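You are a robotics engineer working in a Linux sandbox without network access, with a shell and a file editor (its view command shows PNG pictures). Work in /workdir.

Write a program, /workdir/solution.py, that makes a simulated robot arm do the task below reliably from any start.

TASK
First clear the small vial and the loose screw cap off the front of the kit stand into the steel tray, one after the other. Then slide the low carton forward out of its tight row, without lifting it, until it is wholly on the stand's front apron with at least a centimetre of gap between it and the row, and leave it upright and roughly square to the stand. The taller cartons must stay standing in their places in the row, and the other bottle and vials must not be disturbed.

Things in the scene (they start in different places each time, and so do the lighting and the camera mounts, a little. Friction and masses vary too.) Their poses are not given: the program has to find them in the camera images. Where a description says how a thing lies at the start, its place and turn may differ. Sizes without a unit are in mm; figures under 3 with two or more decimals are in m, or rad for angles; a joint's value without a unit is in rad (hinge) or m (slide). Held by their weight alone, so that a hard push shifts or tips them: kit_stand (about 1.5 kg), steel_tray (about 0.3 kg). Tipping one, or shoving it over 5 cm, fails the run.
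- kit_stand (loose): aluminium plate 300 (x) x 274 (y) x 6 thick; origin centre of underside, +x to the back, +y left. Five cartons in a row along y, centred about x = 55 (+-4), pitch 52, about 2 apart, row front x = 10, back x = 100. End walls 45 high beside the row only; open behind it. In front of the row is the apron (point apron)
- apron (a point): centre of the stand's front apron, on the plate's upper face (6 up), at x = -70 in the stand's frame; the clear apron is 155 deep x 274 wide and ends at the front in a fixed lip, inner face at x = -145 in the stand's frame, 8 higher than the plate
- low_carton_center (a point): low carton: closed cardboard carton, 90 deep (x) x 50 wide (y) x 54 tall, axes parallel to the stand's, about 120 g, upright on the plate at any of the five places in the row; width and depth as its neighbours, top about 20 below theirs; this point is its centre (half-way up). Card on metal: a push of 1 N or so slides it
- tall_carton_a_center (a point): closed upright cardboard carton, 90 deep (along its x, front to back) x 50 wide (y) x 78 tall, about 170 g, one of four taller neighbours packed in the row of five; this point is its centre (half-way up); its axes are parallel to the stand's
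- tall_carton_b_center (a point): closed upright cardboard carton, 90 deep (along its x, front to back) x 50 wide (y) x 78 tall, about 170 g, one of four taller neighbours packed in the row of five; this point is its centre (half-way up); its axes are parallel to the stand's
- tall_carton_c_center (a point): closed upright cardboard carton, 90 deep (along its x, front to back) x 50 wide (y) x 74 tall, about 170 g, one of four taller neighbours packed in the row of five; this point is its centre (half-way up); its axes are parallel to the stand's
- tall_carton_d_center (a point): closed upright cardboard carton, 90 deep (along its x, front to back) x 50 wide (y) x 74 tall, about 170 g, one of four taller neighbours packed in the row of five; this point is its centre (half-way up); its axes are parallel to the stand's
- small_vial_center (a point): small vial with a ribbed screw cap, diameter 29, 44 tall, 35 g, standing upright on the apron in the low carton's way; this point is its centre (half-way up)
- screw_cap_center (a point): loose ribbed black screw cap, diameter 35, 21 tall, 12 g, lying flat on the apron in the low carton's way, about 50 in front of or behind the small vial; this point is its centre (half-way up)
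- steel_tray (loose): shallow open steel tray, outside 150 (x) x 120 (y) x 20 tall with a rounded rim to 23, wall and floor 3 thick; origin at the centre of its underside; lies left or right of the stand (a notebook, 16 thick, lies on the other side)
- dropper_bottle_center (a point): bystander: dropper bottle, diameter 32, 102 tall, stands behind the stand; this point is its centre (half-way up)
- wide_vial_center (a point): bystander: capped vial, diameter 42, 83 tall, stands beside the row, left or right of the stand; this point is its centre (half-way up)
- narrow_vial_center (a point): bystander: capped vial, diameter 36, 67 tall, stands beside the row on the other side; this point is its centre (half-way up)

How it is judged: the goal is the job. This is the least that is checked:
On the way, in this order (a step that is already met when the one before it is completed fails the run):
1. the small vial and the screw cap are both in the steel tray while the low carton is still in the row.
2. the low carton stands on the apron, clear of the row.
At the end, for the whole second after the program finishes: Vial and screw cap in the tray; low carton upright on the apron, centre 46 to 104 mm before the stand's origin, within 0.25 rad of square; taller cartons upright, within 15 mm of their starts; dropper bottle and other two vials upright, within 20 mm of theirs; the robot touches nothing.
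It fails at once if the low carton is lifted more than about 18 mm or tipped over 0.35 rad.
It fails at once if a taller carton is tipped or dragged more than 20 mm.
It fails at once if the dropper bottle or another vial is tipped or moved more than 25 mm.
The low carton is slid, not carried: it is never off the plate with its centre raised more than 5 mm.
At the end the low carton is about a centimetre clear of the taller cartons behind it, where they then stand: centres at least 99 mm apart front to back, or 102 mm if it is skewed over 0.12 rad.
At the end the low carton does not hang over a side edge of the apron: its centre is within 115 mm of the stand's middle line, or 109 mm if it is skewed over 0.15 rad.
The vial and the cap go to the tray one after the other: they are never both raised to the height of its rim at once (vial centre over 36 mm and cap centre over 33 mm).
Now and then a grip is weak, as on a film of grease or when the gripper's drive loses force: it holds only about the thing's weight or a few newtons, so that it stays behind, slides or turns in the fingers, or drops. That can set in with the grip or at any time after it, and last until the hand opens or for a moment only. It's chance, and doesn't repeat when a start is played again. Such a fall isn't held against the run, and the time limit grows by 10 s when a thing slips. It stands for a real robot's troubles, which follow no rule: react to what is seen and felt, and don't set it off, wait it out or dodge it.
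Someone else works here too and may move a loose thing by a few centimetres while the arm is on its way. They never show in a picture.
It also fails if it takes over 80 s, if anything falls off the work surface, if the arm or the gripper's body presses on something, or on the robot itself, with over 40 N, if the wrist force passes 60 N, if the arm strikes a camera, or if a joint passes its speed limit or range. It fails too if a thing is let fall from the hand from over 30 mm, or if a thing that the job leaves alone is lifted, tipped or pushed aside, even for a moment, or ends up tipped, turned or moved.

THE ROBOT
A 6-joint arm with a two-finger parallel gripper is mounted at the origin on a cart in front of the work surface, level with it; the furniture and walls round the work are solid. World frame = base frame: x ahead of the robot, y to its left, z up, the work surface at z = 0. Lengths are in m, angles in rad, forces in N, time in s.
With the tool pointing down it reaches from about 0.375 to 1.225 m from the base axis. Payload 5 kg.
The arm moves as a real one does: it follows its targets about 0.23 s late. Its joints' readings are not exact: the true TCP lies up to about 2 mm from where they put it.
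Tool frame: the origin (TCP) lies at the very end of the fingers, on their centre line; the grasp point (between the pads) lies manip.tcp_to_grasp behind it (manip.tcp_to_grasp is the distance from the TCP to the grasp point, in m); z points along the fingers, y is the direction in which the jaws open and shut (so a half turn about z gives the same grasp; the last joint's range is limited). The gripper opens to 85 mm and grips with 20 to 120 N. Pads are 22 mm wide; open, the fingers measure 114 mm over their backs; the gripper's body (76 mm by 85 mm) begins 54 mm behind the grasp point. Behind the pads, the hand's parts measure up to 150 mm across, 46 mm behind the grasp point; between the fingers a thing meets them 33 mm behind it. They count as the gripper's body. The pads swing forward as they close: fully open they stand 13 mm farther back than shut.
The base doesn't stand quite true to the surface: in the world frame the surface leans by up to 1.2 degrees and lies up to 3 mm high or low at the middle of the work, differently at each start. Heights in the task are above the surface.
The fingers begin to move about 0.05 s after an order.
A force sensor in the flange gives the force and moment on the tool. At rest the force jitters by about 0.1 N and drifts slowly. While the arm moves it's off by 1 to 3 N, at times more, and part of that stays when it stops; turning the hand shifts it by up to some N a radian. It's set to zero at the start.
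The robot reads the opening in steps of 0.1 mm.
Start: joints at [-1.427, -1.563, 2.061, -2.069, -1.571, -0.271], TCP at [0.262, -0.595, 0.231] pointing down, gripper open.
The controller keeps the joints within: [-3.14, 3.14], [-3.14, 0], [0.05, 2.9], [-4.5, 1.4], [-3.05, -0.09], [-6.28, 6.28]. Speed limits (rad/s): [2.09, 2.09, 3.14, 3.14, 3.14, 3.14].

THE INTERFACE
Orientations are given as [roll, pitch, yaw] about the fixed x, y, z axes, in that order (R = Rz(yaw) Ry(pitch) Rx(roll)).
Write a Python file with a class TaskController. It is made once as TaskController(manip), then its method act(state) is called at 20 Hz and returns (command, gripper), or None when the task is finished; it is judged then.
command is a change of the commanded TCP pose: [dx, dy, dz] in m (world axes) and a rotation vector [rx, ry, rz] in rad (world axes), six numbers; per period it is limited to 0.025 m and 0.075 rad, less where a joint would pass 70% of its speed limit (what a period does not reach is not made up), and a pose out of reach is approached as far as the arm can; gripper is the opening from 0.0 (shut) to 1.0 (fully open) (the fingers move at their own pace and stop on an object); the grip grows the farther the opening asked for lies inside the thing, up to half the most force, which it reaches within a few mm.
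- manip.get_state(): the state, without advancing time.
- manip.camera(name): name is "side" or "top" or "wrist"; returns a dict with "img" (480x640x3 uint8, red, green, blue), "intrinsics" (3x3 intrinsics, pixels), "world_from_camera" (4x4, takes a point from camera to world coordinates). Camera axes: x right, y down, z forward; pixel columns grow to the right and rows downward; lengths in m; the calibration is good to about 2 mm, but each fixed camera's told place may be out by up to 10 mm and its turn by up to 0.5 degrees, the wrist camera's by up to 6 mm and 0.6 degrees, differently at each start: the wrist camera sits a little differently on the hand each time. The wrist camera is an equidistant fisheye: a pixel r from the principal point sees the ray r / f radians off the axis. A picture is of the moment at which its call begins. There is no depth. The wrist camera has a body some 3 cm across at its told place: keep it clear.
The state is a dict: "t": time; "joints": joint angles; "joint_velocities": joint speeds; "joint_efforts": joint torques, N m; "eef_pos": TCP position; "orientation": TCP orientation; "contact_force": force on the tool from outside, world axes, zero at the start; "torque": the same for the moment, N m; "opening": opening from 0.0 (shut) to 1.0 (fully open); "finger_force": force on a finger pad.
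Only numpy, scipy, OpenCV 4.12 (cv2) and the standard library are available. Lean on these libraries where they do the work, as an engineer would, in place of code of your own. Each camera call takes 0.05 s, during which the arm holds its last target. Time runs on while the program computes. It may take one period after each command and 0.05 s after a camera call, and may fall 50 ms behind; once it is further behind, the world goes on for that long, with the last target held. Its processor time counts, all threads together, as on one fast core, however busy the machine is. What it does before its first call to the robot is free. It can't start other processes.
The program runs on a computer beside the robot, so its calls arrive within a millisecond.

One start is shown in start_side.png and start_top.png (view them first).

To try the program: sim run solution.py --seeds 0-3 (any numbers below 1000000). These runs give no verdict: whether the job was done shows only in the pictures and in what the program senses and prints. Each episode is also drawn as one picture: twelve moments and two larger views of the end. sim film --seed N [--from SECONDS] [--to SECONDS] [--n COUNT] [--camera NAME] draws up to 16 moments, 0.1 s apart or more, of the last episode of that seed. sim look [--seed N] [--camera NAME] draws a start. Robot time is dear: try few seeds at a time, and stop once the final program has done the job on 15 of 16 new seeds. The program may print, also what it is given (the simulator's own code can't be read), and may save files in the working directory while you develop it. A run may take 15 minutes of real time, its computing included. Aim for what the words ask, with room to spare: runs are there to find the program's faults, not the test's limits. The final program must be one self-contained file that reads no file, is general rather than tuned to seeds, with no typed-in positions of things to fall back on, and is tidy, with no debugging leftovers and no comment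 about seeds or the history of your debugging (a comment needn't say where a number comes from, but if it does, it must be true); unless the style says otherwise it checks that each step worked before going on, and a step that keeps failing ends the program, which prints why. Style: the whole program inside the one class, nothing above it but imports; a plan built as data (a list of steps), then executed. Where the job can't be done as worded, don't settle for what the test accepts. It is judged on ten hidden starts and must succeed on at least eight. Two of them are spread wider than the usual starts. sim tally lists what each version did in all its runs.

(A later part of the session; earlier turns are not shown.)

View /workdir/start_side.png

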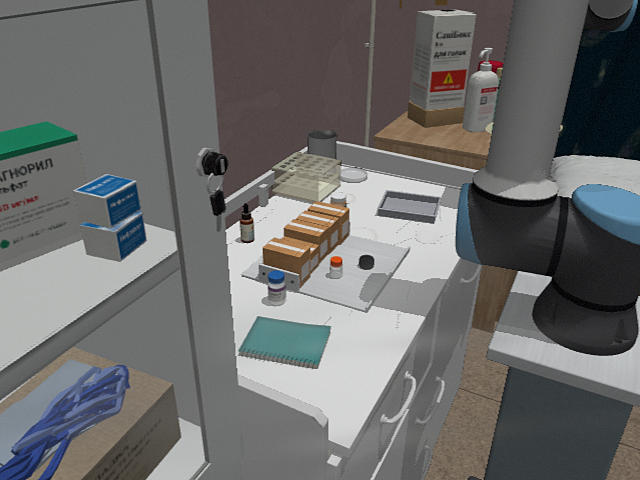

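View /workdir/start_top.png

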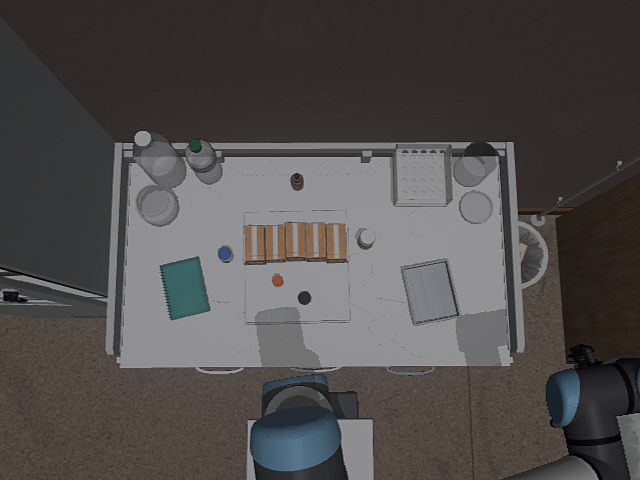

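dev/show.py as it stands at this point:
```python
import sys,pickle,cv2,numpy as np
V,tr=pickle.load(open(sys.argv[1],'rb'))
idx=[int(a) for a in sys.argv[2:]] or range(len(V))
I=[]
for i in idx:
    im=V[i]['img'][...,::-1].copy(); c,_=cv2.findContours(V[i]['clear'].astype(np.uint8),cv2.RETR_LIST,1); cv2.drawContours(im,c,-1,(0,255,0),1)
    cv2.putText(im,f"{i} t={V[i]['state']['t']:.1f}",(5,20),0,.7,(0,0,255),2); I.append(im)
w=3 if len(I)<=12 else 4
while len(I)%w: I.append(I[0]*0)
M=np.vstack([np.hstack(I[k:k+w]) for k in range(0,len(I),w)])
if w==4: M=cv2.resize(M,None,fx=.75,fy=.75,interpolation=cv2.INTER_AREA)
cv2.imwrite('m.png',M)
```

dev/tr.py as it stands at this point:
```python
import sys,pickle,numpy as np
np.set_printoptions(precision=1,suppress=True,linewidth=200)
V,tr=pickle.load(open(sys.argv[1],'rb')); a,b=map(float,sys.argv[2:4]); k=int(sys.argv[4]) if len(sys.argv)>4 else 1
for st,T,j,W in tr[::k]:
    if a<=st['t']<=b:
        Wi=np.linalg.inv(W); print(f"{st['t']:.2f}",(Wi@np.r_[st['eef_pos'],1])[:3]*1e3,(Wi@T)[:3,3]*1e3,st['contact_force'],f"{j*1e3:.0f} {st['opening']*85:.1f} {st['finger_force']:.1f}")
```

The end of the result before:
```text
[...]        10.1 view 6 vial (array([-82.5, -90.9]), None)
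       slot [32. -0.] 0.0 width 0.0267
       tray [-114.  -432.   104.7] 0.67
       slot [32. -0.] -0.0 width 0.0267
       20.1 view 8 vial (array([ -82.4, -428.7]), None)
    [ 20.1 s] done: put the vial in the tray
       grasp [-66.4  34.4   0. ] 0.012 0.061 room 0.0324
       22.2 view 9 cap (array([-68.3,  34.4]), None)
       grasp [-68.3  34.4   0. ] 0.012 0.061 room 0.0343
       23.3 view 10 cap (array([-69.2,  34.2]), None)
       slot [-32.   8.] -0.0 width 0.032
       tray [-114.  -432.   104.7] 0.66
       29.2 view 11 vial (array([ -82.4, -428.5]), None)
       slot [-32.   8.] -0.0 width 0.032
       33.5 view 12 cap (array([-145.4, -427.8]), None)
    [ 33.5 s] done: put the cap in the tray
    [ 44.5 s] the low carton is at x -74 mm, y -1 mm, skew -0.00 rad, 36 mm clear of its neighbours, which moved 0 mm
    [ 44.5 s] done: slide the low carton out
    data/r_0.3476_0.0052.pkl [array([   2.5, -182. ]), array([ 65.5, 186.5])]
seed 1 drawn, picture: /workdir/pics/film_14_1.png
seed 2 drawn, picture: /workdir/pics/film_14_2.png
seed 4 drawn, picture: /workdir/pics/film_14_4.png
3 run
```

View /workdir/pics/film_14_4.png

```bash
cd /workdir; python3 dev/show.py data/r_0.3476_0.0052.pkl 1 2 3 4 6 7 10 11 12 13 14; python3 dev/tr.py data/r_0.3476_0.0052.pkl 35.5 43 4
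```

View /workdir/m.png

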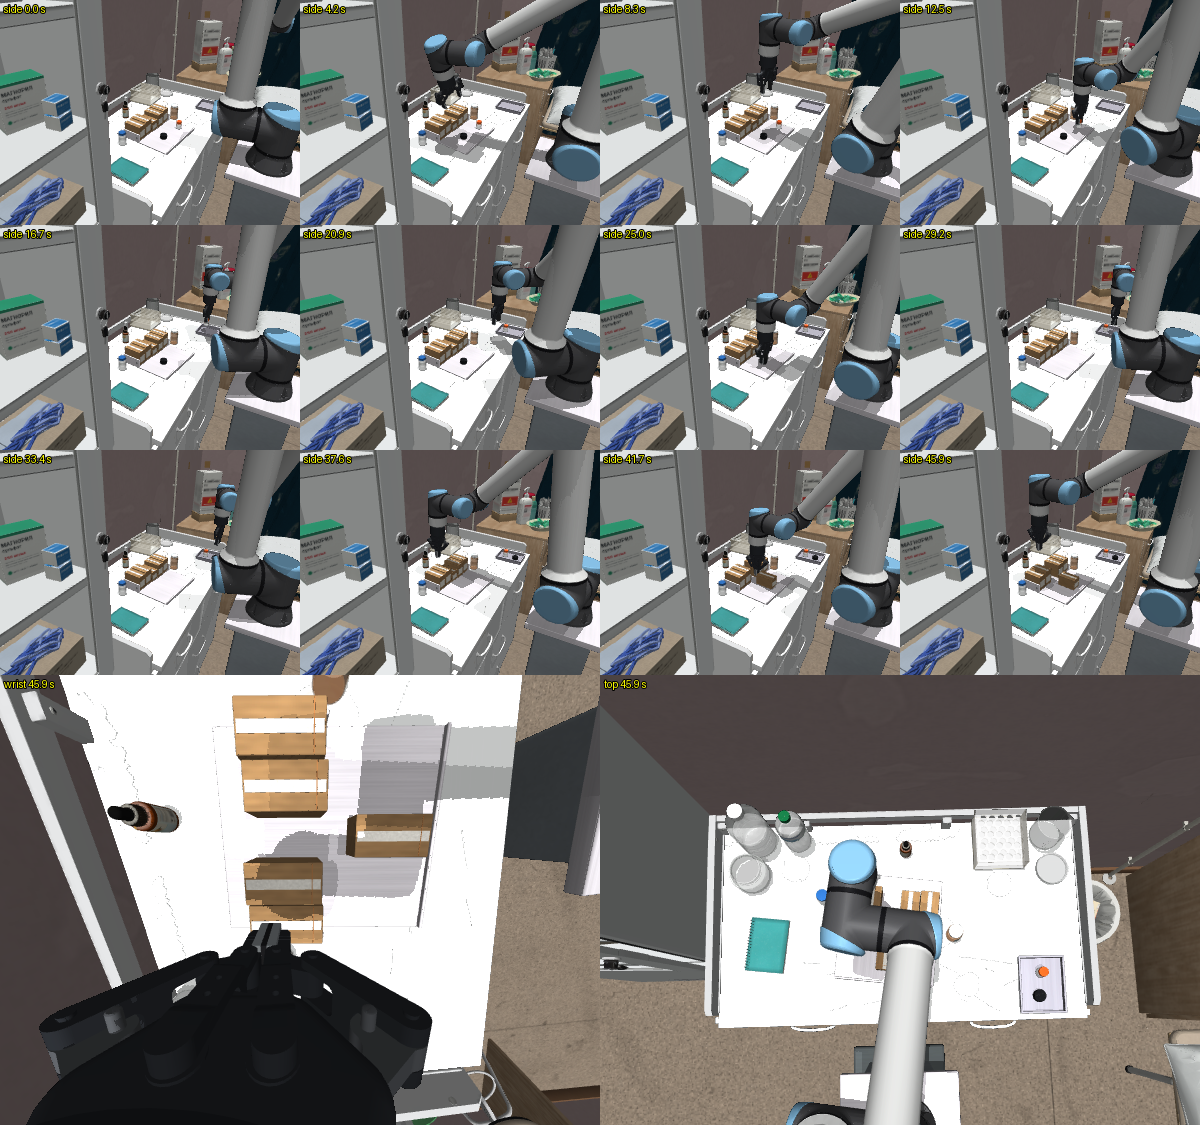

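```text
35.56 [ 37.7  13.8 179.4] [ 57.7  65.8 187.6] [ 0.9  1.6 -0.1] 0 0.0 0.0
35.76 [ 52.8  51.9 185.6] [ 58.6  68.  188. ] [0.8 3.8 0.8] 0 0.0 0.0
35.96 [ 57.5  64.9 187.5] [ 58.6  68.  188. ] [0.  1.6 0.1] 0 0.0 0.0
36.21 [ 58.5  67.6 187.9] [ 58.6  68.  188. ] [ 0.3  2.3 -0.3] 0 0.0 0.0
36.41 [ 58.6  67.9 188. ] [ 61.9  64.2 183.4] [ 0.3  2.1 -0.6] 0 0.0 0.0
36.61 [ 61.4  64.9 184.4] [ 81.5  41.5 155.7] [-0.5  2.9  1.1] 0 0.0 0.0
36.81 [ 76.2  48.4 164.2] [106.6  12.4 120.4] [-1.1  3.   1.5] 0 0.0 0.0
37.01 [ 98.5  22.8 132.9] [117.5  -0.2 105. ] [ 0.7  1.6 -1.1] 0 0.0 0.0
37.21 [112.6   5.7 112.1] [117.5  -0.2 105. ] [ 0.5  2.6 -0.5] 0 0.0 0.0
37.41 [116.5   0.9 106.3] [117.5  -0.2 105. ] [ 0.2  3.  -0.3] 0 0.0 0.0
37.61 [117.3   0.  105.2] [117.5  -0.2  99. ] [-0.2  2.6 -0.1] 0 0.0 0.0
37.81 [117.6  -0.2 100.9] [117.5  -0.2  87. ] [ 0.5  2.  -0.2] 0 0.0 0.0
38.01 [117.6  -0.2  90.8] [117.5  -0.2  75. ] [-0.5  2.3  0.1] 0 0.0 0.0
38.21 [117.6  -0.2  79.2] [117.5  -0.2  63.1] [-0.5  1.4  0.9] 0 0.0 0.0
38.41 [117.6  -0.2  67.2] [117.5  -0.2  51.1] [0.7 1.8 0.4] 0 0.0 0.0
38.61 [117.6  -0.2  55.3] [117.5  -0.2  40.1] [0.4 1.7 0.1] 0 0.0 0.0
38.81 [117.5  -0.2  44.4] [117.5  -0.2  39.1] [-0.8  2.5 -1. ] 0 0.0 0.0
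39.01 [117.4  -0.2  40.1] [116.7  -0.2  39.1] [-0.   2.4  0.1] 0 0.0 0.0
39.21 [116.6  -0.2  39.3] [107.6  -0.2  39.1] [0.3 2.7 0.6] 0 0.0 0.0
39.41 [110.3  -0.2  39.2] [97.7 -0.2 39.1] [0.5 1.8 0.6] 0 -0.0 0.2
39.61 [101.1  -0.2  39.2] [87.8 -0.2 39.1] [ 1.7  2.9 -0.5] 0 -0.0 0.2
39.81 [91.3 -0.2 39.1] [77.9 -0.2 39.1] [ 0.   2.6 -0.8] 0 -0.0 0.2
40.01 [81.5 -0.2 39.1] [68.1 -0.2 39.1] [0.5 2.1 0.6] 0 -0.0 0.2
40.21 [71.6 -0.2 39.1] [58.2 -0.2 39.1] [ 1.   2.2 -0.6] 0 -0.0 0.2
40.41 [61.7 -0.2 39.1] [48.3 -0.2 39.1] [ 0.1  2.6 -0.3] 0 -0.0 0.2
40.61 [51.8 -0.2 39.1] [38.4 -0.2 39.1] [1.1 2.3 0.1] 0 -0.0 0.2
40.81 [41.9 -0.2 39.1] [28.5 -0.2 39.1] [ 0.3  2.  -0.7] 0 -0.0 0.2
41.01 [32.  -0.2 39.1] [18.6 -0.2 39.1] [ 0.6  2.4 -0.2] 0 -0.0 0.2
41.21 [22.1 -0.2 39.1] [ 8.7 -0.2 39.1] [ 0.2  1.8 -1. ] 0 -0.0 0.1
41.41 [12.2 -0.2 39.1] [-1.2 -0.2 39.1] [ 0.7  1.5 -0.2] 0 -0.0 0.2
41.61 [ 2.3 -0.2 39.1] [-11.1  -0.2  39.1] [ 0.9  2.2 -0.8] 0 -0.0 0.2
41.81 [-7.5 -0.2 39.1] [-16.   -0.2  39.1] [ 0.9  2.9 -0.6] 0 -0.0 0.1
42.01 [-14.   -0.2  39.1] [-16.   -0.2  39.1] [-0.1  2.5  0.7] 0 -0.0 0.2
42.21 [-15.6  -0.2  39.1] [-10.7  -0.2  39.1] [0.1 2.1 0.6] 0 -0.0 0.2
42.41 [-12.5  -0.2  39.1] [-8.  -0.2 43.8] [-0.4  2.5  0.3] 0 0.0 0.0
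42.61 [-9.2 -0.2 42.9] [-8.  -0.2 72. ] [-0.3  1.  -0.6] 0 0.0 0.0
42.81 [-8.1 -0.2 63.4] [ -8.   -0.2 100.3] [0.5 1.9 0. ] 0 0.0 0.0
```

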